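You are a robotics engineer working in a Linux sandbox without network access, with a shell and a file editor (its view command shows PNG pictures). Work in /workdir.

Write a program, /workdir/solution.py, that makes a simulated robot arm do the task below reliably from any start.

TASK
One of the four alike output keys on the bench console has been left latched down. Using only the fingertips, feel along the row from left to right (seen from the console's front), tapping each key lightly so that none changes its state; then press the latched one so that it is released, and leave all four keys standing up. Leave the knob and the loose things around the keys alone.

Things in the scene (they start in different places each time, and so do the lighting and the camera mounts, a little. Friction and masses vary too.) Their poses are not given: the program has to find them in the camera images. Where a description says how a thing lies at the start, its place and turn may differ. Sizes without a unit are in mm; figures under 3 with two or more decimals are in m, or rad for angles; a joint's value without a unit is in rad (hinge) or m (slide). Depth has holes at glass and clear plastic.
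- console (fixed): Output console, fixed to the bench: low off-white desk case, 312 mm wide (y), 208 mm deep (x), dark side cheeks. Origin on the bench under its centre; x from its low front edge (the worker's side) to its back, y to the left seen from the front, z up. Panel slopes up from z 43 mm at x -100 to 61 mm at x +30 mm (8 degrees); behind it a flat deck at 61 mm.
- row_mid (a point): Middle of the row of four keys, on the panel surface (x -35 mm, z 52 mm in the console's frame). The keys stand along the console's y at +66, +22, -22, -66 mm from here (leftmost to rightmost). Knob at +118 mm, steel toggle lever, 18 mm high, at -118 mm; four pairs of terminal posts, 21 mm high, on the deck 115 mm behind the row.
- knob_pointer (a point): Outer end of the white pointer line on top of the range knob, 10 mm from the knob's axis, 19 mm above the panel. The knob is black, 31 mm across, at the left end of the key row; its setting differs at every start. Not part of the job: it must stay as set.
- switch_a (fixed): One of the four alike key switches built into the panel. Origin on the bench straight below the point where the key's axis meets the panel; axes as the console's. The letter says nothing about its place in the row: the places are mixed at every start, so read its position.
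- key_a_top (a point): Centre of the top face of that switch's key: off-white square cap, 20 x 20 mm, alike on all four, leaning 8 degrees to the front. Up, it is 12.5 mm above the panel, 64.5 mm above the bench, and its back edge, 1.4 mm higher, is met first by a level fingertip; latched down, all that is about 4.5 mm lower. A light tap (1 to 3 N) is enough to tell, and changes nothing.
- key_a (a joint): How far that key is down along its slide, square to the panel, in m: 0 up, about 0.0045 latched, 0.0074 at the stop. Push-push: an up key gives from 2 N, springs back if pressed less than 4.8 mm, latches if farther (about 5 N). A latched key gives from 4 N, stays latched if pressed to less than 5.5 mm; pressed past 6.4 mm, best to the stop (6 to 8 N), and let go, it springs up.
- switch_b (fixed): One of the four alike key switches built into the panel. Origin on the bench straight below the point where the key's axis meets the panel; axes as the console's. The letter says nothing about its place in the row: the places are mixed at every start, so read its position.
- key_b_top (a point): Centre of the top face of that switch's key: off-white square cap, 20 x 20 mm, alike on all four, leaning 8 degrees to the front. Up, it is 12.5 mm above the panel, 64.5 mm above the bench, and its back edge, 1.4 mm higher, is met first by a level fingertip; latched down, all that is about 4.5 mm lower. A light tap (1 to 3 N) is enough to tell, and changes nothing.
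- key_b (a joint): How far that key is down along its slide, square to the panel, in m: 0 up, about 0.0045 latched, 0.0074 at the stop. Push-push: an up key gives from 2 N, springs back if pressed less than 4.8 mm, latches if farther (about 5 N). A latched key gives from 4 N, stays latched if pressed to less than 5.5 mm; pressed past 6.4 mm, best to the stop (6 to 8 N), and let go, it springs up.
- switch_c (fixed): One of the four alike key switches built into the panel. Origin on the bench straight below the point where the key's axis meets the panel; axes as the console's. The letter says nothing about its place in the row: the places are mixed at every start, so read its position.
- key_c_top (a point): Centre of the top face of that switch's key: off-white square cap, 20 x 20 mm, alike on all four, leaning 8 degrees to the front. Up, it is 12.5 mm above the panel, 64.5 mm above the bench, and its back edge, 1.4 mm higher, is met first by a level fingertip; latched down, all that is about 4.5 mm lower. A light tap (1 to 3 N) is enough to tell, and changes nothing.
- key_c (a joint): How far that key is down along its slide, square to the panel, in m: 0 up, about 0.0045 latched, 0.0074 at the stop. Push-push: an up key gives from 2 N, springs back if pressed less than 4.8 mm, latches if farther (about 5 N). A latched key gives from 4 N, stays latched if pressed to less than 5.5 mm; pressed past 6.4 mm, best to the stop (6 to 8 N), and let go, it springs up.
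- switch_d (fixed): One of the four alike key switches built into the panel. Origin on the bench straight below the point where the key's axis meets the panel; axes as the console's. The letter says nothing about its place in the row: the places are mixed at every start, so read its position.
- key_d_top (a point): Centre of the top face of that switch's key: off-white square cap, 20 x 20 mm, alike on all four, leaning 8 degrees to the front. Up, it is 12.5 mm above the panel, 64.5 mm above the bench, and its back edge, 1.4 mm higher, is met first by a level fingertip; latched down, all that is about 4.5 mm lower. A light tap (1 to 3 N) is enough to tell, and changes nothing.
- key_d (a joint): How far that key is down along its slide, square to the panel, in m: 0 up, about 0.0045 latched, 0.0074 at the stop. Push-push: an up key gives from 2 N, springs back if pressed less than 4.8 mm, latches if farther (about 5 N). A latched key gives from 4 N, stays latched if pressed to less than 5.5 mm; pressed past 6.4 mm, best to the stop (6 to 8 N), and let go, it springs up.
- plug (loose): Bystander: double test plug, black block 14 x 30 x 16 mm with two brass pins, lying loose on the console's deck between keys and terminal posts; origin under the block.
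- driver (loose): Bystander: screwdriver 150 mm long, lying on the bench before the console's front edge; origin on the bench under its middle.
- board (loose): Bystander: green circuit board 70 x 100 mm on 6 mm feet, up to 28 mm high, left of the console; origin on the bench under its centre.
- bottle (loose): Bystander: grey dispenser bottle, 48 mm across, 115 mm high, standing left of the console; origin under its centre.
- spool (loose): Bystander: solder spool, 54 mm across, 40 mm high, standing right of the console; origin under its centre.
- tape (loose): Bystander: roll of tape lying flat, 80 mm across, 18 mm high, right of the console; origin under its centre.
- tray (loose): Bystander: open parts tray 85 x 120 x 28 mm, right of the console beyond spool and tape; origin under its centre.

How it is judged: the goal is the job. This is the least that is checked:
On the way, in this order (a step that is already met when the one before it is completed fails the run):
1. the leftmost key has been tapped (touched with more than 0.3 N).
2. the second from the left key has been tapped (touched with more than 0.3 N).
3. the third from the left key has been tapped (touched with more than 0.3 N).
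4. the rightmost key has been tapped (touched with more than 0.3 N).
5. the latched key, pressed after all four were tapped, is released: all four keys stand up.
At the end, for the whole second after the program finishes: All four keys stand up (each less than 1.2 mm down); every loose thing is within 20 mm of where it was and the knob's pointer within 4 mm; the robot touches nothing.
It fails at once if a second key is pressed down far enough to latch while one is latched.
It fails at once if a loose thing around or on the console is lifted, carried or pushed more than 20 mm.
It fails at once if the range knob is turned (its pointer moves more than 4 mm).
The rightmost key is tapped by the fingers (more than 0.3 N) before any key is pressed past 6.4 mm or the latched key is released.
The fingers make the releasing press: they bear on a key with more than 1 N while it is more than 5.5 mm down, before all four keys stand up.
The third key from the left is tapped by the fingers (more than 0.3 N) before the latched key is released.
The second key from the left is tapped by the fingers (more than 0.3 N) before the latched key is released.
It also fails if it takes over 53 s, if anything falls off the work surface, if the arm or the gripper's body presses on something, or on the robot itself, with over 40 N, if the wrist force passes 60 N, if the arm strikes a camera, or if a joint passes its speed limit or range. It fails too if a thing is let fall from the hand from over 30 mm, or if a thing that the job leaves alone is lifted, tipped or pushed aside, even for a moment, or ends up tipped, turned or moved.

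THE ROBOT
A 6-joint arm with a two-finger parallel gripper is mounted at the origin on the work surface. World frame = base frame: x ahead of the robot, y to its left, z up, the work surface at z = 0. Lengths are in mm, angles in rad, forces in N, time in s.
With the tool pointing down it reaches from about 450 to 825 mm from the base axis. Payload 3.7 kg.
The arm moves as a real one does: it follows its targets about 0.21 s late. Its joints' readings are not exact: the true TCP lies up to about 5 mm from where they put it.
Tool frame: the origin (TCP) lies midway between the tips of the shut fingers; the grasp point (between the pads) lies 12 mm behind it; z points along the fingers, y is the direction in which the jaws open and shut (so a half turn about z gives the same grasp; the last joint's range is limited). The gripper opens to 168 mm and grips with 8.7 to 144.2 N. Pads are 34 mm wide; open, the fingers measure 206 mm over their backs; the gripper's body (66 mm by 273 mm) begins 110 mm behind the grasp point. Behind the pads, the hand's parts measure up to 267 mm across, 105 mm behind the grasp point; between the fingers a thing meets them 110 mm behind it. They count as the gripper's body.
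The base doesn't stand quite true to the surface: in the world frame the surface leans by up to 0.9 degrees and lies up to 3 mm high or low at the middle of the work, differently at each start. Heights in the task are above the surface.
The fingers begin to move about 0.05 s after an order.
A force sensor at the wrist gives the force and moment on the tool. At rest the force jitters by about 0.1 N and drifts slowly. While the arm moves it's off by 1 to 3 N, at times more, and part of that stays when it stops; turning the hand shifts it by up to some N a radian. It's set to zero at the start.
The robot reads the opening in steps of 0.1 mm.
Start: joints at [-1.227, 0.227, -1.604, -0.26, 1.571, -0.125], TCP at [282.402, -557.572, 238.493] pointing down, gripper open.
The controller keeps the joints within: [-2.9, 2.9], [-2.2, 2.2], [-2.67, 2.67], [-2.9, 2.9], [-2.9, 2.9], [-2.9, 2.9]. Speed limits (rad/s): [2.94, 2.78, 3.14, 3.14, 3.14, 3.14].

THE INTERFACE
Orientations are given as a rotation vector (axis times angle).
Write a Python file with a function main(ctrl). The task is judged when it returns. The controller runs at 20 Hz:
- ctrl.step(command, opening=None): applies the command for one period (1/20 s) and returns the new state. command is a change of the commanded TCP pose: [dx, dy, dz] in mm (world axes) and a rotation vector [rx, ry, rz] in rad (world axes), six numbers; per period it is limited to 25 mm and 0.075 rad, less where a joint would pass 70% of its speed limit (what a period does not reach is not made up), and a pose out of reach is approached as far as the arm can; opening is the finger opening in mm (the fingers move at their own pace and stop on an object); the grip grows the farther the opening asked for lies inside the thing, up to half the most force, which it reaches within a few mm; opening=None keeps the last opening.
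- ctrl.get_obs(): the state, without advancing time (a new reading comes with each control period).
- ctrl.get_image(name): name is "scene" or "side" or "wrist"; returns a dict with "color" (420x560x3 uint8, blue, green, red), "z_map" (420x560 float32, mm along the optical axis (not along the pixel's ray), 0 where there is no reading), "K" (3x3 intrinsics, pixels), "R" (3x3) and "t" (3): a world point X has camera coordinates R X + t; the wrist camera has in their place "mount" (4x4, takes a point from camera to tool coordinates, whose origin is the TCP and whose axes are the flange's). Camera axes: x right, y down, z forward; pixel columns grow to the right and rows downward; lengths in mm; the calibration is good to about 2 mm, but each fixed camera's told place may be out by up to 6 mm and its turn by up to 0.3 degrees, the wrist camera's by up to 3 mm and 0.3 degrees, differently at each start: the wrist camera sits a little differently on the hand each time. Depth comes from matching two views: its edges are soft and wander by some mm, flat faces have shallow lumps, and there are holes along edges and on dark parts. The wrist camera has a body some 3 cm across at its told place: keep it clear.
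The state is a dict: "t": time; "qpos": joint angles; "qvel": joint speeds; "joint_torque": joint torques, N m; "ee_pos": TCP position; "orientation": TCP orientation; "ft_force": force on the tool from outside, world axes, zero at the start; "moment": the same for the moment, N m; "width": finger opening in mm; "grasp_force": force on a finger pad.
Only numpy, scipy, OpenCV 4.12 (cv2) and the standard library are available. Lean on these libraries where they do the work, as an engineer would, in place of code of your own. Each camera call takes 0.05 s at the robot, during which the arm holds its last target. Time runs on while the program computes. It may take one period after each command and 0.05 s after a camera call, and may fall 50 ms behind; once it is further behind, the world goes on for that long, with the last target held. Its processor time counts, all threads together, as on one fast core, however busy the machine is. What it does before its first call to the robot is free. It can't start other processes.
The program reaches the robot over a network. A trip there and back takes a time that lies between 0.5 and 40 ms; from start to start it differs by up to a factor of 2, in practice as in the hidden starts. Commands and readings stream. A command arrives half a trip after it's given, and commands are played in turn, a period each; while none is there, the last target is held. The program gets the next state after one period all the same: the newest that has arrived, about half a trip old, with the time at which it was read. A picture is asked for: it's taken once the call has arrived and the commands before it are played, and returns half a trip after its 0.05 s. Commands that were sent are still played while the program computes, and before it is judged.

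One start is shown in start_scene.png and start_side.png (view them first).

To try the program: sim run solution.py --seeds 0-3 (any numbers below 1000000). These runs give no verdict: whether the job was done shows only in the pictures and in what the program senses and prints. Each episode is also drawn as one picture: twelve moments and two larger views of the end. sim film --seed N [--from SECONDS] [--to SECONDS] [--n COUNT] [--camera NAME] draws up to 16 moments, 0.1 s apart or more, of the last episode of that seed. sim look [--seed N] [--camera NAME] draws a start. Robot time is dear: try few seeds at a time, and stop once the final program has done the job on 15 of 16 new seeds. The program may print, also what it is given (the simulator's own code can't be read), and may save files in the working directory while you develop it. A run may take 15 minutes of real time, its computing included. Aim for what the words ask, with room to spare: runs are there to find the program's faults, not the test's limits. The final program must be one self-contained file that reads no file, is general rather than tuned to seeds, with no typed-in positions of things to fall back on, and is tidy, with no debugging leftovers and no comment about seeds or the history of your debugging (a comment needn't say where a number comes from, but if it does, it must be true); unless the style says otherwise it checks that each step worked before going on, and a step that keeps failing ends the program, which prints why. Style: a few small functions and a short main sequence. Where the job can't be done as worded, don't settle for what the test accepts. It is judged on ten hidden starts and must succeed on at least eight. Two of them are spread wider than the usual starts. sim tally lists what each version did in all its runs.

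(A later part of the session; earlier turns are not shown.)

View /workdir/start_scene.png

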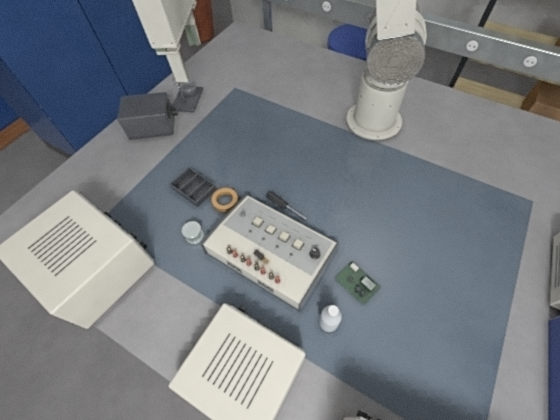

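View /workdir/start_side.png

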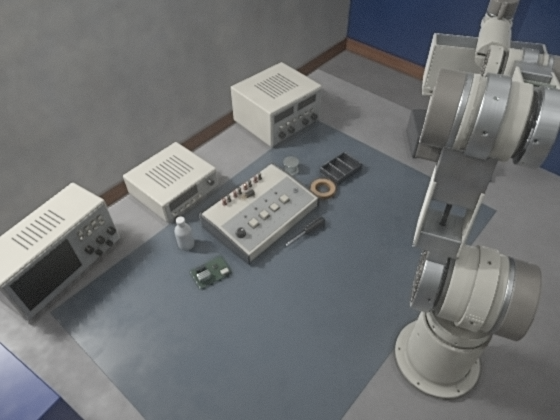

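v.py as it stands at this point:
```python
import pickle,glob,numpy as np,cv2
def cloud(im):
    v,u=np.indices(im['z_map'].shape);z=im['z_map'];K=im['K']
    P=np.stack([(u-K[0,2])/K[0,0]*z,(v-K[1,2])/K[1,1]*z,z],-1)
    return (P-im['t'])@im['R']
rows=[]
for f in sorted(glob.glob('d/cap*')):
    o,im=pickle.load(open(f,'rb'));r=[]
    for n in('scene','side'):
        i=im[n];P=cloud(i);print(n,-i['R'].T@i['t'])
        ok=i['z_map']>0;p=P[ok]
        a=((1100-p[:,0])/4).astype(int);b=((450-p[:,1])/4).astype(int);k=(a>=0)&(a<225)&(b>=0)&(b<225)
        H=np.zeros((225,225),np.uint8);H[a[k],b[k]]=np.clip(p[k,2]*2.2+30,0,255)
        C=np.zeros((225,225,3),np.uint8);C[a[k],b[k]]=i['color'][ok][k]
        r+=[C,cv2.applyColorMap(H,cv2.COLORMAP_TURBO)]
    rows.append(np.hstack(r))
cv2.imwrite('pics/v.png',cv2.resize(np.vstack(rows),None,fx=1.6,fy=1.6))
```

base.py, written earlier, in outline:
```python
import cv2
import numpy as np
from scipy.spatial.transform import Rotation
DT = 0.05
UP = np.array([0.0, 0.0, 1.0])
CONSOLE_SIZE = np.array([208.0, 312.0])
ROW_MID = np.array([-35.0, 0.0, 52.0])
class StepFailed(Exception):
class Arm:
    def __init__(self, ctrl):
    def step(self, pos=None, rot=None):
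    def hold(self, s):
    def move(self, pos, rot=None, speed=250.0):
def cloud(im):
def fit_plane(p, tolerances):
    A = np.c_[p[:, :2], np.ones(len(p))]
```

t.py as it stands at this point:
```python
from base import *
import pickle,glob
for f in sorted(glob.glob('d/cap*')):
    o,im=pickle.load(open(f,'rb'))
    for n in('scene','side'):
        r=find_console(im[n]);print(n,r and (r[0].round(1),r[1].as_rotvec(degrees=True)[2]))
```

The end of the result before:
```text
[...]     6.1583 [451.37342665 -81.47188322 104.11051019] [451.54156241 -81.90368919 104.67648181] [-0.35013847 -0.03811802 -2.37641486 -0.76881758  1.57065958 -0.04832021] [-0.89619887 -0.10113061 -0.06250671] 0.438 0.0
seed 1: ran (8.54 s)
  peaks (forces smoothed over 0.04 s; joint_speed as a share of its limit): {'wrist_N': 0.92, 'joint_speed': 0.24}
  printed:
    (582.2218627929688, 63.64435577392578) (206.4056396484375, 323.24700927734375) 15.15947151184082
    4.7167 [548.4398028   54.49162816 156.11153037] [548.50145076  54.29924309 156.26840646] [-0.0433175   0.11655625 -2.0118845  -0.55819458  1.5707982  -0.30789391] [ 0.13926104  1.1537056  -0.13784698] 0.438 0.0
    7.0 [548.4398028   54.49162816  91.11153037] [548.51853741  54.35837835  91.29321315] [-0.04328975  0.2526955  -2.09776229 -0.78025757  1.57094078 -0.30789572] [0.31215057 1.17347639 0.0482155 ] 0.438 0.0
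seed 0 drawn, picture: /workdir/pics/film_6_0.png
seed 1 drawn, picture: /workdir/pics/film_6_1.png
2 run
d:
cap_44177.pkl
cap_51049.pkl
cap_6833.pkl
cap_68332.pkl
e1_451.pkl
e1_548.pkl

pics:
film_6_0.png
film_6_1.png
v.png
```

```bash
cd /workdir; cat > v.py <<'E'
import pickle,glob,numpy as np,cv2
rows=[]
for f in sorted(glob.glob('d/e1*')):
    row,R,ims,log=pickle.load(open(f,'rb'))
    rows.append(np.hstack([ims[0][1]['wrist']['color'],ims[1][1]['wrist']['color'],cv2.applyColorMap(np.clip((ims[1][1]['wrist']['z_map']-180)*1.8,0,255).astype(np.uint8),cv2.COLORMAP_TURBO)]))
    for p,o in log[-45:]: print(round(o['t'],2),p.round(2),o['ee_pos'].round(2),o['ft_force'].round(2))
rows.append(np.hstack([ims[1][1]['scene']['color'],ims[1][1]['side']['color'],cv2.resize(ims[1][1]['wrist']['color'][150:290,220:407],(560,420),interpolation=cv2.INTER_CUBIC)]))
cv2.imwrite('pics/v.png',np.vstack(rows))
E
python3 v.py
```

View /workdir/pics/v.png

View /workdir/pics/film_6_0.png

```text
3.72 [451.37 -81.47 169.11] [451.52 -81.89 169.65] [-1.04 -0.09 -0.15]
3.77 [451.37 -81.47 169.11] [451.53 -81.88 169.64] [-0.99 -0.16 -0.09]
3.82 [451.37 -81.47 169.11] [451.53 -81.88 169.65] [-0.93 -0.08 -0.05]
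3.87 [451.37 -81.47 169.11] [451.53 -81.87 169.64] [-1.02 -0.2  -0.15]
4.16 [451.37 -81.47 169.05] [451.53 -81.86 169.64] [-1.04 -0.32 -0.06]
4.21 [451.37 -81.47 168.63] [451.53 -81.86 169.64] [-1.04 -0.2  -0.11]
4.26 [451.37 -81.47 167.6 ] [451.53 -81.86 169.64] [-0.97 -0.22 -0.14]
4.31 [451.37 -81.47 165.8 ] [451.61 -81.89 169.67] [-1.06 -0.11 -0.32]
4.36 [451.37 -81.47 163.17] [451.86 -81.98 169.75] [-1.26 -0.09 -0.45]
4.41 [451.37 -81.47 159.7 ] [452.36 -82.16 169.83] [-1.14  0.1   0.57]
4.46 [451.37 -81.47 155.47] [452.71 -82.29 169.25] [-0.58 -0.06  0.64]
4.51 [451.37 -81.47 150.58] [452.75 -82.3  167.7 ] [-0.72 -0.21  0.64]
4.56 [451.37 -81.47 145.2 ] [452.6  -82.24 165.23] [-0.63  0.49  0.36]
4.61 [451.37 -81.47 139.51] [452.43 -82.18 161.97] [-0.81  0.09  0.77]
4.66 [451.37 -81.47 133.71] [452.28 -82.12 158.  ] [-0.73 -0.59  0.41]
4.71 [451.37 -81.47 128.02] [452.16 -82.08 153.46] [-1.27 -0.69  0.76]
4.76 [451.37 -81.47 122.64] [452.09 -82.05 148.5 ] [-1.23 -0.65  0.54]
4.81 [451.37 -81.47 117.75] [452.03 -82.04 143.22] [-1.13 -0.78  0.03]
4.86 [451.37 -81.47 113.52] [451.95 -82.01 137.73] [-0.56 -0.7  -0.07]
4.91 [451.37 -81.47 110.05] [451.81 -81.95 132.17] [-0.31 -0.38  0.07]
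4.96 [451.37 -81.47 107.42] [451.63 -81.89 126.76] [-0.82 -0.21  0.04]
5.01 [451.37 -81.47 105.62] [451.42 -81.81 121.66] [-0.37 -0.58 -0.41]
5.06 [451.37 -81.47 104.59] [451.19 -81.73 117.05] [-0.93 -0.69 -1.04]
5.11 [451.37 -81.47 104.18] [450.98 -81.65 113.09] [-1.69 -0.25 -1.21]
5.16 [451.37 -81.47 104.11] [450.81 -81.59 109.91] [-1.8  -0.61 -1.74]
5.21 [451.37 -81.47 104.11] [450.76 -81.61 107.64] [-0.99 -0.65 -1.05]
5.26 [451.37 -81.47 104.11] [450.87 -81.66 106.28] [-0.92 -0.43 -0.58]
5.31 [451.37 -81.47 104.11] [451.11 -81.75 105.64] [-0.85 -0.34 -0.74]
5.36 [451.37 -81.47 104.11] [451.4  -81.85 105.48] [-0.98 -0.03 -0.09]
5.41 [451.37 -81.47 104.11] [451.67 -81.95 105.54] [-1.03  0.11 -0.25]
5.46 [451.37 -81.47 104.11] [451.84 -82.01 105.6 ] [-1.08 -0.3   0.12]
5.51 [451.37 -81.47 104.11] [451.92 -82.04 105.6 ] [-0.99 -0.23  0.17]
5.56 [451.37 -81.47 104.11] [451.92 -82.04 105.52] [-0.85 -0.16  0.17]
5.61 [451.37 -81.47 104.11] [451.86 -82.02 105.37] [-0.95 -0.02  0.1 ]
5.66 [451.37 -81.47 104.11] [451.79 -82.   105.21] [-0.86 -0.09 -0.03]
5.71 [451.37 -81.47 104.11] [451.72 -81.97 105.06] [-0.89 -0.35  0.1 ]
5.76 [451.37 -81.47 104.11] [451.67 -81.95 104.95] [-0.88 -0.27 -0.05]
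5.81 [451.37 -81.47 104.11] [451.63 -81.94 104.86] [-0.86 -0.01 -0.09]
5.86 [451.37 -81.47 104.11] [451.61 -81.93 104.81] [-0.92 -0.09 -0.03]
5.91 [451.37 -81.47 104.11] [451.59 -81.92 104.77] [-0.89 -0.11 -0.08]
5.96 [451.37 -81.47 104.11] [451.57 -81.92 104.74] [-0.94 -0.06 -0.14]
6.01 [451.37 -81.47 104.11] [451.56 -81.91 104.72] [-0.97 -0.08  0.03]
6.06 [451.37 -81.47 104.11] [451.56 -81.91 104.7 ] [-0.93 -0.12 -0.01]
6.11 [451.37 -81.47 104.11] [451.55 -81.91 104.69] [-0.95 -0.16  0.04]
6.16 [451.37 -81.47 104.11] [451.54 -81.9  104.68] [-0.9  -0.1  -0.06]
4.57 [548.44  54.49 156.11] [548.5   54.29 156.28] [ 0.19  1.16 -0.15]
4.62 [548.44  54.49 156.11] [548.5   54.29 156.27] [ 0.2   1.07 -0.13]
4.67 [548.44  54.49 156.11] [548.5   54.3  156.27] [ 0.19  1.03 -0.13]
4.72 [548.44  54.49 156.11] [548.5   54.3  156.27] [ 0.14  1.15 -0.14]
5.0 [548.44  54.49 156.05] [548.5   54.31 156.26] [ 0.15  1.02 -0.1 ]
5.05 [548.44  54.49 155.63] [548.5   54.31 156.26] [ 0.15  1.1  -0.07]
5.1 [548.44  54.49 154.6 ] [548.5   54.31 156.26] [ 0.07  1.22 -0.29]
5.15 [548.44  54.49 152.81] [548.59  54.31 156.28] [0.1  1.06 0.05]
5.2 [548.44  54.49 150.17] [548.86  54.3  156.32] [-0.06  1.17  0.  ]
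5.25 [548.44  54.49 146.71] [549.38  54.28 156.31] [0.25 1.3  0.23]
5.3 [548.44  54.49 142.47] [549.77  54.26 155.67] [0.37 0.85 1.11]
5.35 [548.44  54.49 137.58] [549.82  54.28 154.04] [0.23 0.53 1.04]
5.4 [548.44  54.49 132.2 ] [549.65  54.31 151.46] [0.06 0.68 0.45]
5.45 [548.44  54.49 126.51] [549.44  54.32 148.05] [0.52 1.02 0.52]
5.5 [548.44  54.49 120.71] [549.25  54.33 143.94] [0.14 0.62 0.74]
5.55 [548.44  54.49 115.02] [549.07  54.33 139.22] [1.   0.82 0.94]
5.6 [548.44  54.49 109.64] [548.91  54.34 134.05] [ 0.28  1.67 -0.12]
5.65 [548.44  54.49 104.75] [548.78  54.34 128.62] [ 0.95  1.15 -0.49]
5.7 [548.44  54.49 100.52] [548.66  54.35 123.06] [-0.08  0.83 -0.49]
5.75 [548.44  54.49  97.05] [548.51  54.36 117.51] [ 0.44  2.3  -0.47]
5.8 [548.44  54.49  94.42] [548.33  54.37 112.13] [ 0.53  1.11 -0.51]
5.85 [548.44  54.49  92.62] [548.13  54.37 107.11] [ 0.25  1.11 -0.6 ]
5.9 [548.44  54.49  91.6 ] [547.92  54.38 102.63] [-0.21  1.42 -0.85]
5.95 [548.44  54.49  91.18] [547.79  54.39  98.91] [-0.34  1.16 -1.15]
6.0 [548.44  54.49  91.11] [547.76  54.39  96.08] [-0.4   0.47 -0.51]
6.05 [548.44  54.49  91.11] [547.85  54.38  94.13] [ 0.54  0.72 -0.33]
6.1 [548.44  54.49  91.11] [548.02  54.38  92.97] [ 0.21  1.24 -0.43]
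6.15 [548.44  54.49  91.11] [548.26  54.37  92.43] [ 0.35  1.17 -0.42]
6.2 [548.44  54.49  91.11] [548.51  54.36  92.27] [ 0.13  1.29 -0.04]
6.25 [548.44  54.49  91.11] [548.73  54.34  92.28] [0.21 1.28 0.2 ]
6.3 [548.44  54.49  91.11] [548.86  54.34  92.3 ] [ 0.25  1.08 -0.03]
6.35 [548.44  54.49  91.11] [548.9   54.34  92.25] [ 0.06  1.04 -0.08]
6.4 [548.44  54.49  91.11] [548.88  54.34  92.13] [0.11 1.21 0.19]
6.45 [548.44  54.49  91.11] [548.82  54.35  91.97] [ 0.21  1.08 -0.06]
6.5 [548.44  54.49  91.11] [548.75  54.35  91.81] [ 0.27  0.99 -0.1 ]
6.55 [548.44  54.49  91.11] [548.68  54.35  91.66] [0.25 1.26 0.04]
6.6 [548.44  54.49  91.11] [548.63  54.35  91.55] [ 0.31  1.19 -0.1 ]
6.65 [548.44  54.49  91.11] [548.6   54.36  91.47] [ 0.28  1.11 -0.  ]
6.7 [548.44  54.49  91.11] [548.58  54.36  91.42] [0.22 0.98 0.06]
6.75 [548.44  54.49  91.11] [548.56  54.35  91.38] [0.35 1.19 0.08]
6.8 [548.44  54.49  91.11] [548.55  54.35  91.35] [ 0.27  1.19 -0.15]
6.85 [548.44  54.49  91.11] [548.54  54.36  91.34] [0.36 1.18 0.02]
6.9 [548.44  54.49  91.11] [548.53  54.36  91.32] [0.26 1.15 0.  ]
6.95 [548.44  54.49  91.11] [548.53  54.36  91.31] [0.29 1.21 0.01]
7.0 [548.44  54.49  91.11] [548.52  54.36  91.29] [0.31 1.17 0.05]
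```

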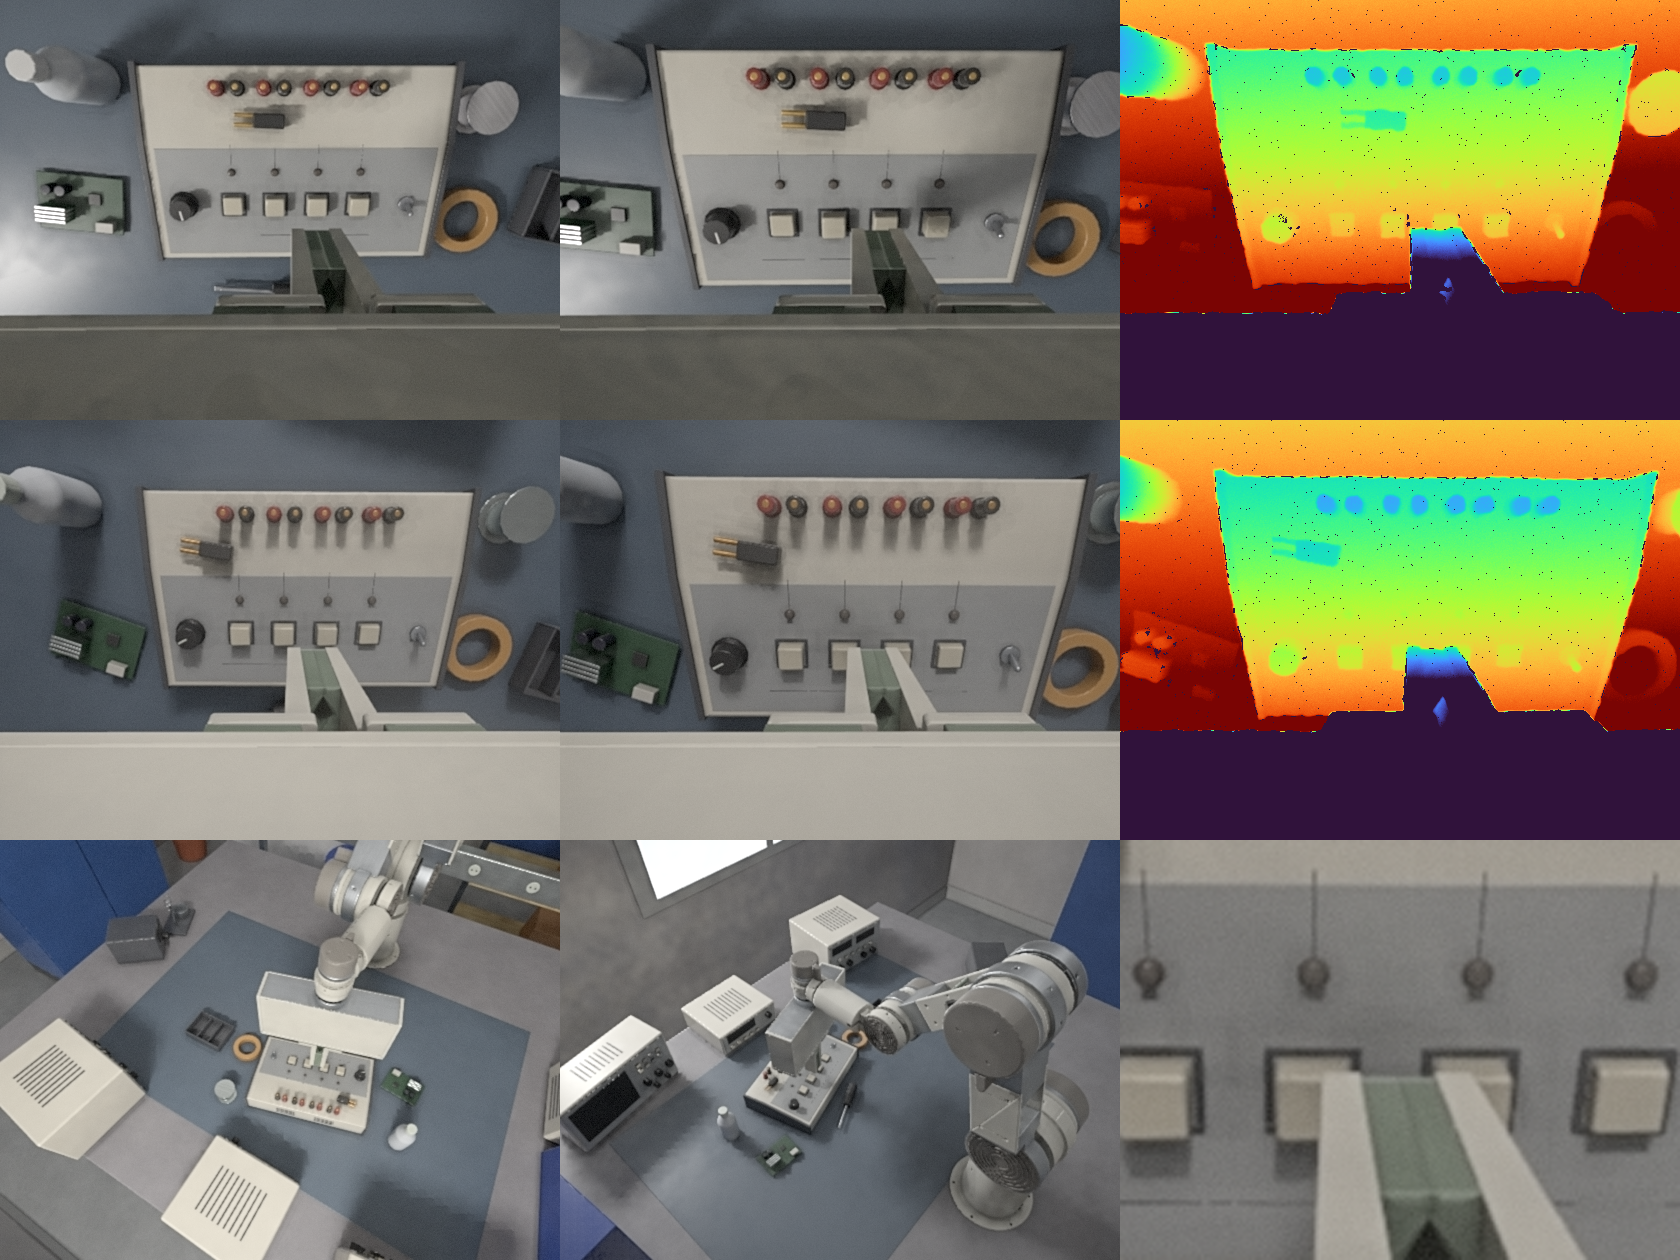

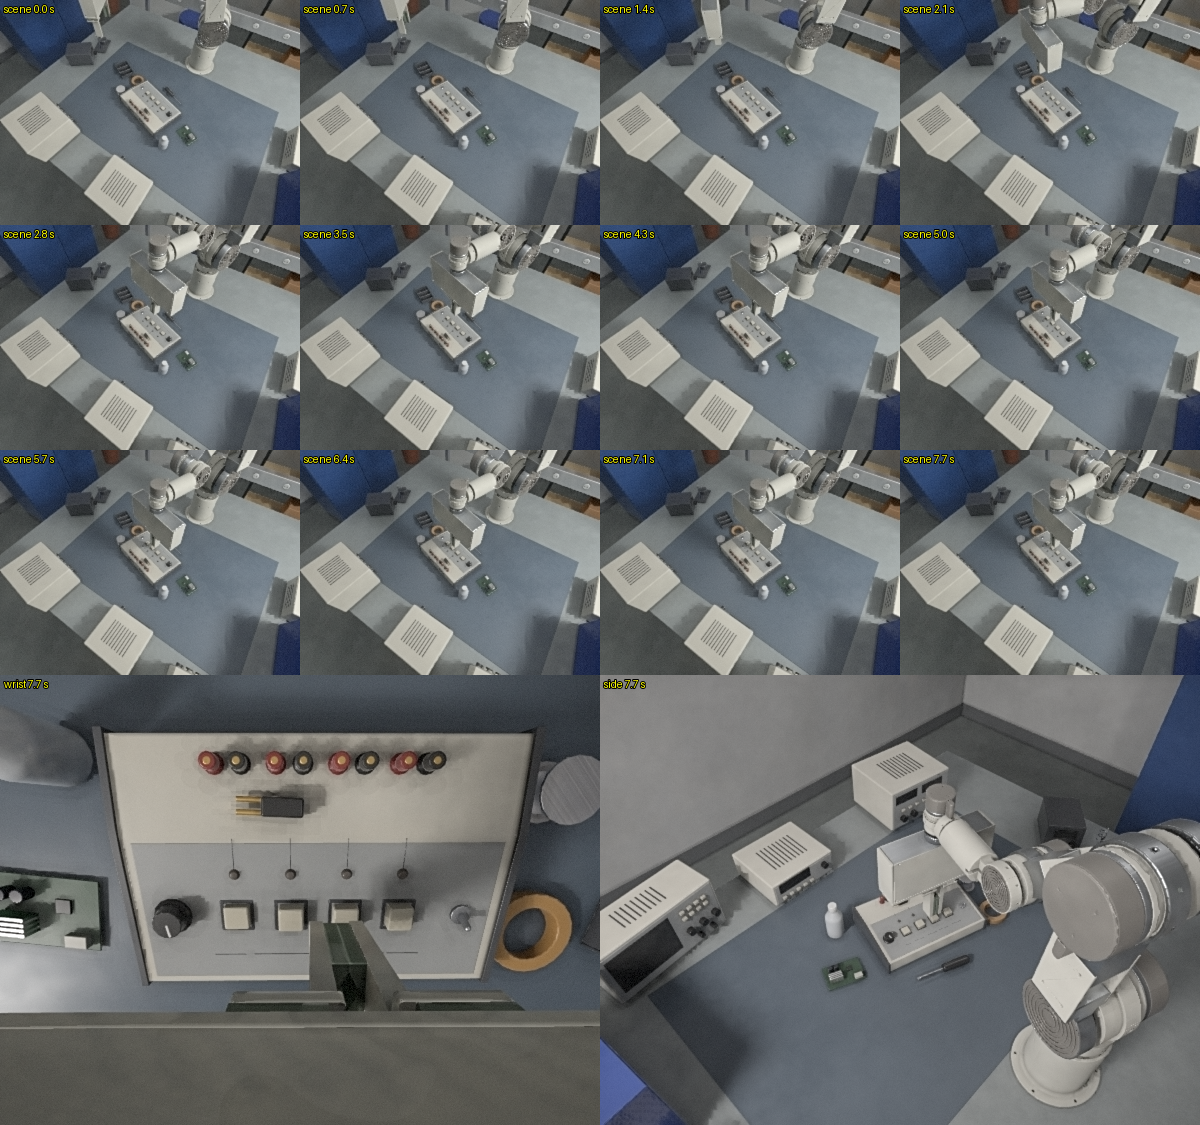

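```bash
cd /workdir; cat >> base.py <<'E'

def wrist_cloud(im,obs):
    v,u=np.indices(im['z_map'].shape);z=im['z_map'];K=im['K']
    P=np.stack([(u-K[0,2])/K[0,0]*z,(v-K[1,2])/K[1,1]*z,z],-1)
    T=P@im['mount'][:3,:3].T+im['mount'][:3,3]
    return T@Rotation.from_rotvec(obs['orientation']).as_matrix().T+obs['ee_pos'],T

def find_keys(im,obs,row,R):
    W,T=wrist_cloud(im,obs)
    L=(W-row)@R.as_matrix()
    m=(im['z_map']>0)&(abs(L[...,0])<45)&(abs(L[...,1])<135)&(abs(L[...,2])<35)
    c=fit_plane(L[m][::3],(4,2,1.5,1))
    h=np.where(m,L[...,2]-L[...,:2]@c[:2]-c[2],0)
    n,lab=cv2.connectedComponents(cv2.medianBlur((h>4.5).astype(np.uint8),5))
    keys=[]
    for i in range(1,n):
        k=lab==i; top=np.percentile(h[k],70); k&=h>0.7*top
        q=L[k]; ce=q.mean(0)
        core=np.linalg.norm(q[:,:2]-ce[:2],axis=1)<6
        hh=np.median(h[k][core])
        print('  ',k.sum(),ce.round(1),np.ptp(q[:,:2],axis=0).round(1),round(hh,2))
        ce[2]=c@[*ce[:2],1]+hh
        if abs(ce[1])<90: keys.append(ce)
    keys.sort(key=lambda k:-k[1]); print(c)
    return row+R.apply(keys),h
E
cat > t.py <<'E'
from base import *
import pickle,glob
rows=[]
for f in sorted(glob.glob('d/e1*')):
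    row,R,ims,log=pickle.load(open(f,'rb'));r=[]
    for o,im in ims:
        k,h=find_keys(im['wrist'],o,row,R)
        r.append(cv2.resize(cv2.applyColorMap(np.clip(h*12+40,0,255).astype(np.uint8),cv2.COLORMAP_TURBO)[140:300,130:480],None,fx=2,fy=2))
    W,T=wrist_cloud(ims[0][1]['wrist'],o);T=T[ims[0][1]['wrist']['z_map']>0]
    for z in range(-16,8,2):
        q=T[(abs(T[:,2]-z)<1)&(abs(T[:,0])<40)&(abs(T[:,1])<40)]
        if len(q):print(z,len(q),np.median(q[:,0]).round(1),np.percentile(q[:,1],[1,99]).round(1))
    rows.append(np.hstack(r))
cv2.imwrite('pics/v.png',np.vstack(rows))
E
python3 t.py
cat base.py > e2.py; cat >> e2.py <<'E'
import pickle
def main(ctrl):
    arm=Arm(ctrl)
    row,R=find_console(ctrl.get_image("scene"))
    rot=R*Rotation.from_euler("x",np.pi)
    arm.move(row+R.apply([-15,0,130]),rot,speed=400)
    arm.move(row+R.apply([-15,0,75]),rot,speed=150)
    arm.hold(0.8)
    im=ctrl.get_image("wrist");o=ctrl.get_obs()
    keys,h=find_keys(im,o,row,R)
    ax=R.apply([-np.sin(.1396),0,np.cos(.1396)])
    off=None
    for k in keys:
        arm.move(k+ax*16,speed=120)
        arm.move(k+ax*(7 if off is None else off+2),speed=60)
        arm.hold(.5)
        f0=np.mean([o['ft_force'] for o in arm.hold(.3)],0)
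        n=len(arm.log)
        for i in range(300):
            o=arm.step(arm.pos-ax*1.2*DT)
            if (o['ft_force']-f0)@ax>0.8:break
        off=(o['ee_pos']-k)@ax
        m=len(arm.log)
        arm.hold(.7)
        print('key',off,o['t'],'free',np.round([(o['ft_force']-f0)@ax for p,o in arm.log[n:m-5]],1))
        for p,o in arm.log[m-6:]: print(round((p-k)@ax,2),round((o['ee_pos']-k)@ax,2),(o['ft_force']-f0).round(2))
        arm.move(k+ax*16,speed=60)
E
sim run e2.py --seeds 0-1
```

View /workdir/pics/v.png

```text
   368 [  4.5 125.9  19. ] [25.5 18.5] 18.7
   283 [ 4.5 76.1  7.2] [19.8 19. ] 7.32
   291 [ 4.9 32.1 10.8] [18.3 17.9] 11.78
   308 [  4.5 -11.2  10.1] [19.5 19.7] 11.78
   339 [  4.8 -55.2   9.2] [20.7 20.4] 11.41
   50 [-1.000e-01 -1.087e+02  9.800e+00] [11.2  8.7] 13.18
[ 0.14126068  0.01625193 -1.51933198]
   531 [  4.7 125.8  18.8] [24.4 18.5] 18.47
   476 [ 5.3 75.4  7.2] [20.7 19.5] 7.08
   476 [ 5.  32.4 10.8] [21.6 19.5] 11.76
   319 [  8.8 -11.1  11.9] [11.1 23.6] 11.91
   488 [  4.9 -55.1   9.3] [21.6 21. ] 11.61
   69 [  -0.6 -108.2   10.2] [10.7  8.6] 13.74
seed 0: ran (31.42 s)
  peaks (forces smoothed over 0.04 s; joint_speed as a share of its limit): {'wrist_N': 3.68, 'joint_speed': 0.25}
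  printed:
    (484.7911376953125, -91.87652587890625) (337.93121337890625, 205.17562866210938) 72.70596313476562
       466 [  4.1 125.4  18.8] [24.6 19.3] 18.84
       371 [ 5.7 75.   7.3] [20.  19.8] 7.22
       396 [ 4.8 31.7 11.1] [19.8 20.3] 12.21
       405 [  4.5 -11.4  10.2] [19.3 20.4] 11.94
       421 [  4.3 -55.3   9.2] [21.4 19.9] 11.61
       59 [   0.2 -108.     9.6] [10.7  8.8] 12.75
    [ 0.14127071  0.01589043 -1.66031728]
    key 0.0024794250865568836 13.2917 free [-0.1  0.1 -0.1  0.   0.  -0.   0.2  0.1 -0.1 -0.1 -0.1  0.1 -0.1  0.
     -0.1 -0.1 -0.1 -0.1 -0.1 -0.1 -0.1 -0.  -0.  -0.1 -0.1  0.   0.1  0.1
      0.1 -0.1  0.2  0.   0.1  0.   0.  -0.  -0.1  0.   0.1 -0.   0.   0.1
     -0.   0.2  0.1  0.2  0.1  0.1 -0.  -0.1  0.   0.1  0.3  0.1 -0.1  0.1
      0.   0.   0.   0.   0.1  0.  -0.   0.   0.1  0.1  0.1  0.2  0.2  0.1
      0.  -0.1  0.2  0.   0.1  0.1  0.   0.2  0.1  0.1  0.1  0.2  0.1  0.
      0.1  0.1  0.1  0.  -0.1 -0.  -0.1  0.1 -0.2 -0.1 -0.1  0.1  0.2  0.2
     -0.  -0.2 -0.  -0.2 -0.  -0.  -0.  -0.  -0.1 -0.1 -0.1 -0.1 -0.1 -0.1
      0.1  0.1 -0.  -0.   0.1 -0.   0.1 -0.   0.1  0.  -0.   0.1  0.1]
    -0.5 0.27 [ 0.04 -0.02  0.13]
    -0.56 0.21 [0.03 0.07 0.1 ]
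    -0.62 0.16 [ 0.04 -0.07  0.26]
    -0.68 0.11 [-0.05  0.06  0.35]
    -0.74 0.05 [-0.23 -0.01  0.57]
    -0.8 0.0 [-0.41 -0.01  0.8 ]
    -0.8 -0.05 [-0.59  0.11  1.15]
    -0.8 -0.1 [-0.76  0.42  1.69]
    -0.8 -0.15 [-1.19  0.68  2.05]
    -0.8 -0.19 [-1.36  0.68  2.35]
    -0.8 -0.21 [-1.44  0.68  2.58]
    -0.8 -0.23 [-1.59  0.51  2.84]
    -0.8 -0.23 [-1.61  0.53  2.91]
    -0.8 -0.24 [-1.54  0.7   3.15]
    -0.8 -0.25 [-1.59  0.57  3.11]
    -0.8 -0.25 [-1.7   0.56  3.1 ]
    -0.8 -0.25 [-1.56  0.57  3.12]
    -0.8 -0.26 [-1.5   0.63  3.12]
    -0.8 -0.26 [-1.6   0.61  3.27]
    -0.8 -0.26 [-1.54  0.54  3.41]
    key -0.07291315751634071 18.8917 free [-0.  -0.1  0.1 -0.1 -0.  -0.2 -0.1 -0.1 -0.1 -0.   0.1  0.1  0.1  0.
      0.  -0.  -0.1 -0.  -0.2 -0.1 -0.1 -0.2 -0.2 -0.2 -0.1 -0.1 -0.1 -0.1
     -0.1 -0.1 -0.1  0.   0.1 -0.1 -0.2 -0.1 -0.1  0.  -0.1 -0.   0.   0.2
      0.1]
    -0.58 0.19 [-0.08 -0.07  0.11]
    -0.64 0.14 [-0.04 -0.05  0.08]
    -0.7 0.08 [-0.08 -0.09  0.35]
    -0.76 0.03 [-0.06 -0.06  0.47]
    -0.82 -0.02 [-0.38  0.09  0.56]
    -0.88 -0.07 [-0.34  0.11  1.11]
    -0.88 -0.12 [-0.6   0.05  1.56]
    -0.88 -0.17 [-0.98  0.07  1.88]
    -0.88 -0.23 [-1.01  0.12  1.89]
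    -0.88 -0.27 [-0.9   0.05  1.86]
    -0.88 -0.31 [-0.93  0.11  1.95]
    -0.88 -0.33 [-0.85  0.2   1.98]
    -0.88 -0.34 [-0.88  0.26  2.02]
    -0.88 -0.34 [-0.83  0.08  1.91]
    -0.88 -0.35 [-0.78  0.24  1.95]
    -0.88 -0.35 [-0.74  0.25  2.05]
    -0.88 -0.35 [-0.72  0.22  1.98]
    -0.88 -0.35 [-0.58  0.05  1.98]
    -0.88 -0.36 [-0.7   0.08  2.07]
    -0.88 -0.36 [-0.7   0.17  1.99]
    key 0.5081051424089557 23.9417 free [-0.  -0.1 -0.  -0.1 -0.  -0.  -0.  -0.  -0.1  0.2  0.   0.   0.1 -0.1
     -0.1  0.1  0.1 -0.   0.1  0.   0.   0.1  0.1  0.1  0.  -0.  -0.   0.1
      0.1  0.2  0.   0.1]
    0.01 0.78 [-0.24 -0.19  0.1 ]
    -0.05 0.72 [-0.06 -0.07  0.11]
    -0.11 0.66 [-0.16 -0.05  0.3 ]
    -0.17 0.61 [-0.14 -0.09  0.57]
    -0.23 0.56 [-0.41 -0.01  0.74]
    -0.29 0.51 [-0.47  0.09  1.32]
    -0.29 0.46 [-1.05  0.16  1.7 ]
    -0.29 0.41 [-1.29  0.29  1.9 ]
    -0.29 0.35 [-1.12  0.23  1.96]
    -0.29 0.31 [-1.1   0.17  2.01]
    -0.29 0.27 [-1.03  0.16  1.98]
    -0.29 0.25 [-0.9   0.09  2.  ]
    -0.29 0.24 [-0.94  0.12  1.96]
    -0.29 0.24 [-0.97  0.01  2.05]
    -0.29 0.24 [-0.94  0.18  2.01]
    -0.29 0.23 [-0.96  0.16  2.06]
    -0.29 0.23 [-0.8   0.13  2.02]
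    -0.29 0.23 [-0.83  0.12  2.03]
    -0.29 0.22 [-0.8   0.12  2.24]
    -0.29 0.22 [-0.83  0.11  1.99]
    key 1.210748091250614 28.8917 free [ 0.1 -0.  -0.1 -0.  -0.1  0.   0.2 -0.1  0.1  0.  -0.1 -0.  -0.   0.
      0.1  0.   0.   0.2 -0.  -0.   0.2 -0.   0.1  0.1  0.1  0.1 -0.  -0.
     -0.   0. ]
    0.71 1.48 [-0.01  0.07  0.04]
    0.65 1.42 [0.03 0.11 0.12]
    0.59 1.36 [-0.12  0.14  0.31]
    0.53 1.31 [-0.11  0.22  0.55]
    0.47 1.26 [-0.26  0.32  0.74]
    0.41 1.21 [-0.49  0.36  1.31]
    0.41 1.16 [-0.78  0.6   1.9 ]
    0.41 1.11 [-0.95  0.55  2.14]
    0.41 1.06 [-0.96  0.62  2.06]
    0.41 1.0 [-0.92  0.56  2.03]
    0.41 0.97 [-0.76  0.47  2.12]
    0.41 0.95 [-0.95  0.43  2.14]
    0.41 0.94 [-0.89  0.5   2.11]
    0.41 0.94 [-0.76  0.4   2.04]
    0.41 0.94 [-0.8   0.55  2.16]
    0.41 0.93 [-0.86  0.56  1.96]
    0.41 0.93 [-0.87  0.52  1.98]
    0.41 0.93 [-0.77  0.57  2.15]
    0.41 0.92 [-0.8   0.55  2.13]
    0.41 0.92 [-0.85  0.51  2.15]
seed 1: ran (30.27 s)
  peaks (forces smoothed over 0.04 s; joint_speed as a share of its limit): {'wrist_N': 3.67, 'joint_speed': 0.27}
  printed:
    (582.2218627929688, 63.64435577392578) (206.4056396484375, 323.24700927734375) 15.15947151184082
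       535 [ -1.6 118.2  27.5] [25.  24.5] 18.31
       443 [-1.3 23.7 20.6] [19.8 21.6] 11.5
       439 [-1.8 66.9 20.9] [20.6 20.5] 11.65
       432 [ -1.8 -20.5  20.2] [20.7 20.7] 11.63
       417 [ -2.2 -64.2  15.8] [20.5 20.6] 7.01
       71 [  -8.6 -116.9   21. ] [12.   9.1] 13.6
    [1.30087836e-01 5.66953028e-03 9.56858017e+00]
    key 0.8432803674585388 12.75 free [-0.   0.1  0.   0.   0.2  0.   0.1  0.   0.1  0.2  0.3  0.   0.1  0.1
      0.2  0.   0.2  0.2 -0.   0.1  0.3  0.1  0.2  0.   0.1  0.2  0.   0.1
      0.1  0.2  0.   0.1  0.2  0.1  0.1  0.1  0.1  0.2  0.1  0.1  0.2  0.1
     -0.   0.2 -0.   0.1  0.2  0.1  0.2  0.3  0.3  0.2  0.2  0.1  0.   0.2
      0.   0.2  0.2  0.1  0.1  0.2  0.   0.2  0.1  0.   0.1  0.1  0.2  0.
      0.1  0.1  0.2  0.1  0.   0.1  0.1 -0.1  0.   0.1 -0.1 -0.1 -0.  -0.1
     -0.   0.1  0.  -0.  -0.  -0.  -0.   0.1  0.1  0.  -0.2 -0.  -0.2 -0.1
     -0.1 -0.   0.1 -0.   0.1  0.2  0.1]
    0.7 1.12 [-0.06 -0.08  0.1 ]
    0.64 1.05 [-0.01 -0.11  0.2 ]
    0.58 1.0 [-0.1  -0.11  0.27]
    0.52 0.94 [-0.09 -0.03  0.44]
    0.46 0.89 [-0.32 -0.11  0.72]
    0.4 0.84 [-0.56 -0.23  0.89]
    0.4 0.79 [-0.63 -0.17  1.27]
    0.4 0.75 [-0.9  -0.13  1.72]
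    0.4 0.71 [-1.08 -0.18  2.11]
    0.4 0.67 [-1.22 -0.18  2.29]
    0.4 0.64 [-1.1  -0.39  2.11]
    0.4 0.62 [-1.19 -0.29  2.15]
    0.4 0.61 [-1.06 -0.31  2.1 ]
    0.4 0.6 [-1.2 -0.3  2.1]
    0.4 0.6 [-1.12 -0.37  2.14]
    0.4 0.59 [-1.02 -0.25  2.15]
    0.4 0.58 [-1.06 -0.18  2.18]
    0.4 0.59 [-0.95 -0.2   2.19]
    0.4 0.58 [-0.95 -0.28  2.18]
    0.4 0.58 [-0.92 -0.37  2.12]
    key 1.0749540588666637 17.75 free [ 0.1  0.   0.   0.1  0.1  0.1  0.   0.1  0.1  0.1  0.1  0.1  0.1  0.1
      0.2  0.2  0.3  0.1  0.1  0.1  0.3  0.3  0.2  0.2  0.1  0.1  0.1  0.1
     -0.1  0.1  0.3  0.1]
    0.92 1.34 [-0.07  0.09  0.06]
    0.86 1.28 [-0.11  0.08  0.07]
    0.8 1.22 [-0.15  0.03  0.33]
    0.74 1.17 [-0.33  0.    0.43]
    0.68 1.12 [-0.35  0.22  0.68]
    0.62 1.07 [-0.58  0.04  1.23]
    0.62 1.03 [-1.03  0.16  1.48]
    0.62 0.99 [-1.13  0.17  2.15]
    0.62 0.94 [-1.24  0.24  2.06]
    0.62 0.9 [-1.25  0.24  2.12]
    0.62 0.86 [-1.18  0.24  2.24]
    0.62 0.84 [-1.15  0.23  2.19]
    0.62 0.83 [-1.03  0.21  2.18]
    0.62 0.82 [-1.09  0.2   2.09]
    0.62 0.82 [-1.06  0.21  2.22]
    0.62 0.82 [-0.98  0.13  2.26]
    0.62 0.81 [-1.02  0.22  2.17]
    0.62 0.81 [-0.92  0.17  2.21]
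    0.62 0.8 [-0.89  0.18  2.13]
    0.62 0.8 [-1.08  0.26  2.23]
    key 1.2361270645038944 22.8 free [-0.1  0.1  0.1  0.1 -0.1  0.  -0.1  0.   0.   0.   0.1  0.1  0.2  0.1
      0.1  0.2  0.2  0.2  0.2  0.2  0.1  0.1  0.1  0.1  0.1  0.2  0.1  0.2
      0.3  0.1  0.1  0.2  0.2]
    1.09 1.51 [-0.05  0.13  0.15]
    1.03 1.45 [-0.06  0.28  0.27]
    0.97 1.39 [-0.14  0.05  0.19]
    0.91 1.33 [-0.18  0.04  0.31]
    0.85 1.28 [-0.16  0.16  0.52]
    0.79 1.24 [-0.42  0.27  0.84]
    0.79 1.19 [-0.49  0.16  1.11]
    0.79 1.15 [-0.76  0.28  1.68]
    0.79 1.1 [-1.01  0.38  2.25]
    0.79 1.07 [-1.18  0.3   2.21]
    0.79 1.04 [-1.2   0.44  2.11]
    0.79 1.02 [-1.16  0.36  2.18]
    0.79 1.01 [-1.23  0.34  2.3 ]
    0.79 1.0 [-1.05  0.42  2.23]
    0.79 1.0 [-1.05  0.29  2.27]
    0.79 0.99 [-1.03  0.46  2.22]
    0.79 0.98 [-1.    0.35  2.27]
    0.79 0.98 [-0.88  0.32  2.21]
    0.79 0.98 [-0.91  0.47  2.28]
    0.79 0.97 [-0.99  0.39  2.24]
    key 1.5264797375524195 27.75 free [ 0.   0.  -0.  -0.1 -0.  -0.1 -0.1 -0.1 -0.1 -0.1 -0.2 -0.1 -0.1  0.1
     -0.  -0.   0.1  0.1  0.2  0.1  0.1  0.2 -0.   0.  -0.   0.1 -0.   0.2
     -0.  -0.2  0. ]
    1.38 1.8 [-0.21 -0.19 -0.01]
    1.32 1.73 [-0.08 -0.25 -0.04]
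    1.26 1.67 [-0.07 -0.15  0.01]
    1.2 1.62 [-0.2  -0.2   0.07]
    1.14 1.57 [-0.36 -0.13  0.5 ]
    1.08 1.53 [-0.58 -0.    0.82]
    1.08 1.48 [-0.85 -0.03  1.02]
    1.08 1.43 [-1.09  0.15  1.55]
    1.08 1.39 [-1.25  0.03  1.86]
    1.08 1.36 [-1.48  0.09  2.12]
    1.08 1.34 [-1.56  0.09  2.47]
    1.08 1.32 [-1.49  0.2   2.55]
    1.08 1.31 [-1.55  0.18  2.67]
    1.08 1.31 [-1.49  0.27  2.72]
    1.08 1.31 [-1.58  0.22  2.77]
    1.08 1.3 [-1.62  0.1   2.78]
    1.08 1.29 [-1.56  0.18  2.89]
    1.08 1.29 [-1.55  0.15  2.93]
    1.08 1.28 [-1.6   0.17  3.1 ]
    1.08 1.28 [-1.67  0.19  3.27]
seed 0 drawn, picture: /workdir/pics/film_8_0.png
seed 1 drawn, picture: /workdir/pics/film_8_1.png
2 run
/workdir/base.py:90: RuntimeWarning: Mean of empty slice.
  q=L[k]; ce=q.mean(0)
numpy/_core/_methods.py:136: RuntimeWarning: invalid value encountered in divide
  ret = um.true_divide(
numpy/_core/fromnumeric.py:3860: RuntimeWarning: Mean of empty slice.
  return _methods._mean(a, axis=axis, dtype=dtype,
numpy/_core/_methods.py:144: RuntimeWarning: invalid value encountered in scalar divide
  ret = ret.dtype.type(ret / rcount)
Traceback (most recent call last):
  File "/workdir/t.py", line 7, in <module>
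    k,h=find_keys(im['wrist'],o,row,R)
        ~~~~~~~~~^^^^^^^^^^^^^^^^^^^^^
  File "/workdir/base.py", line 93, in find_keys
    print('  ',k.sum(),ce.round(1),np.ptp(q[:,:2],axis=0).round(1),round(hh,2))
                                   ~~~~~~^^^^^^^^^^^^^^^^
ValueError: zero-size array to reduction operation maximum which has no identity
```

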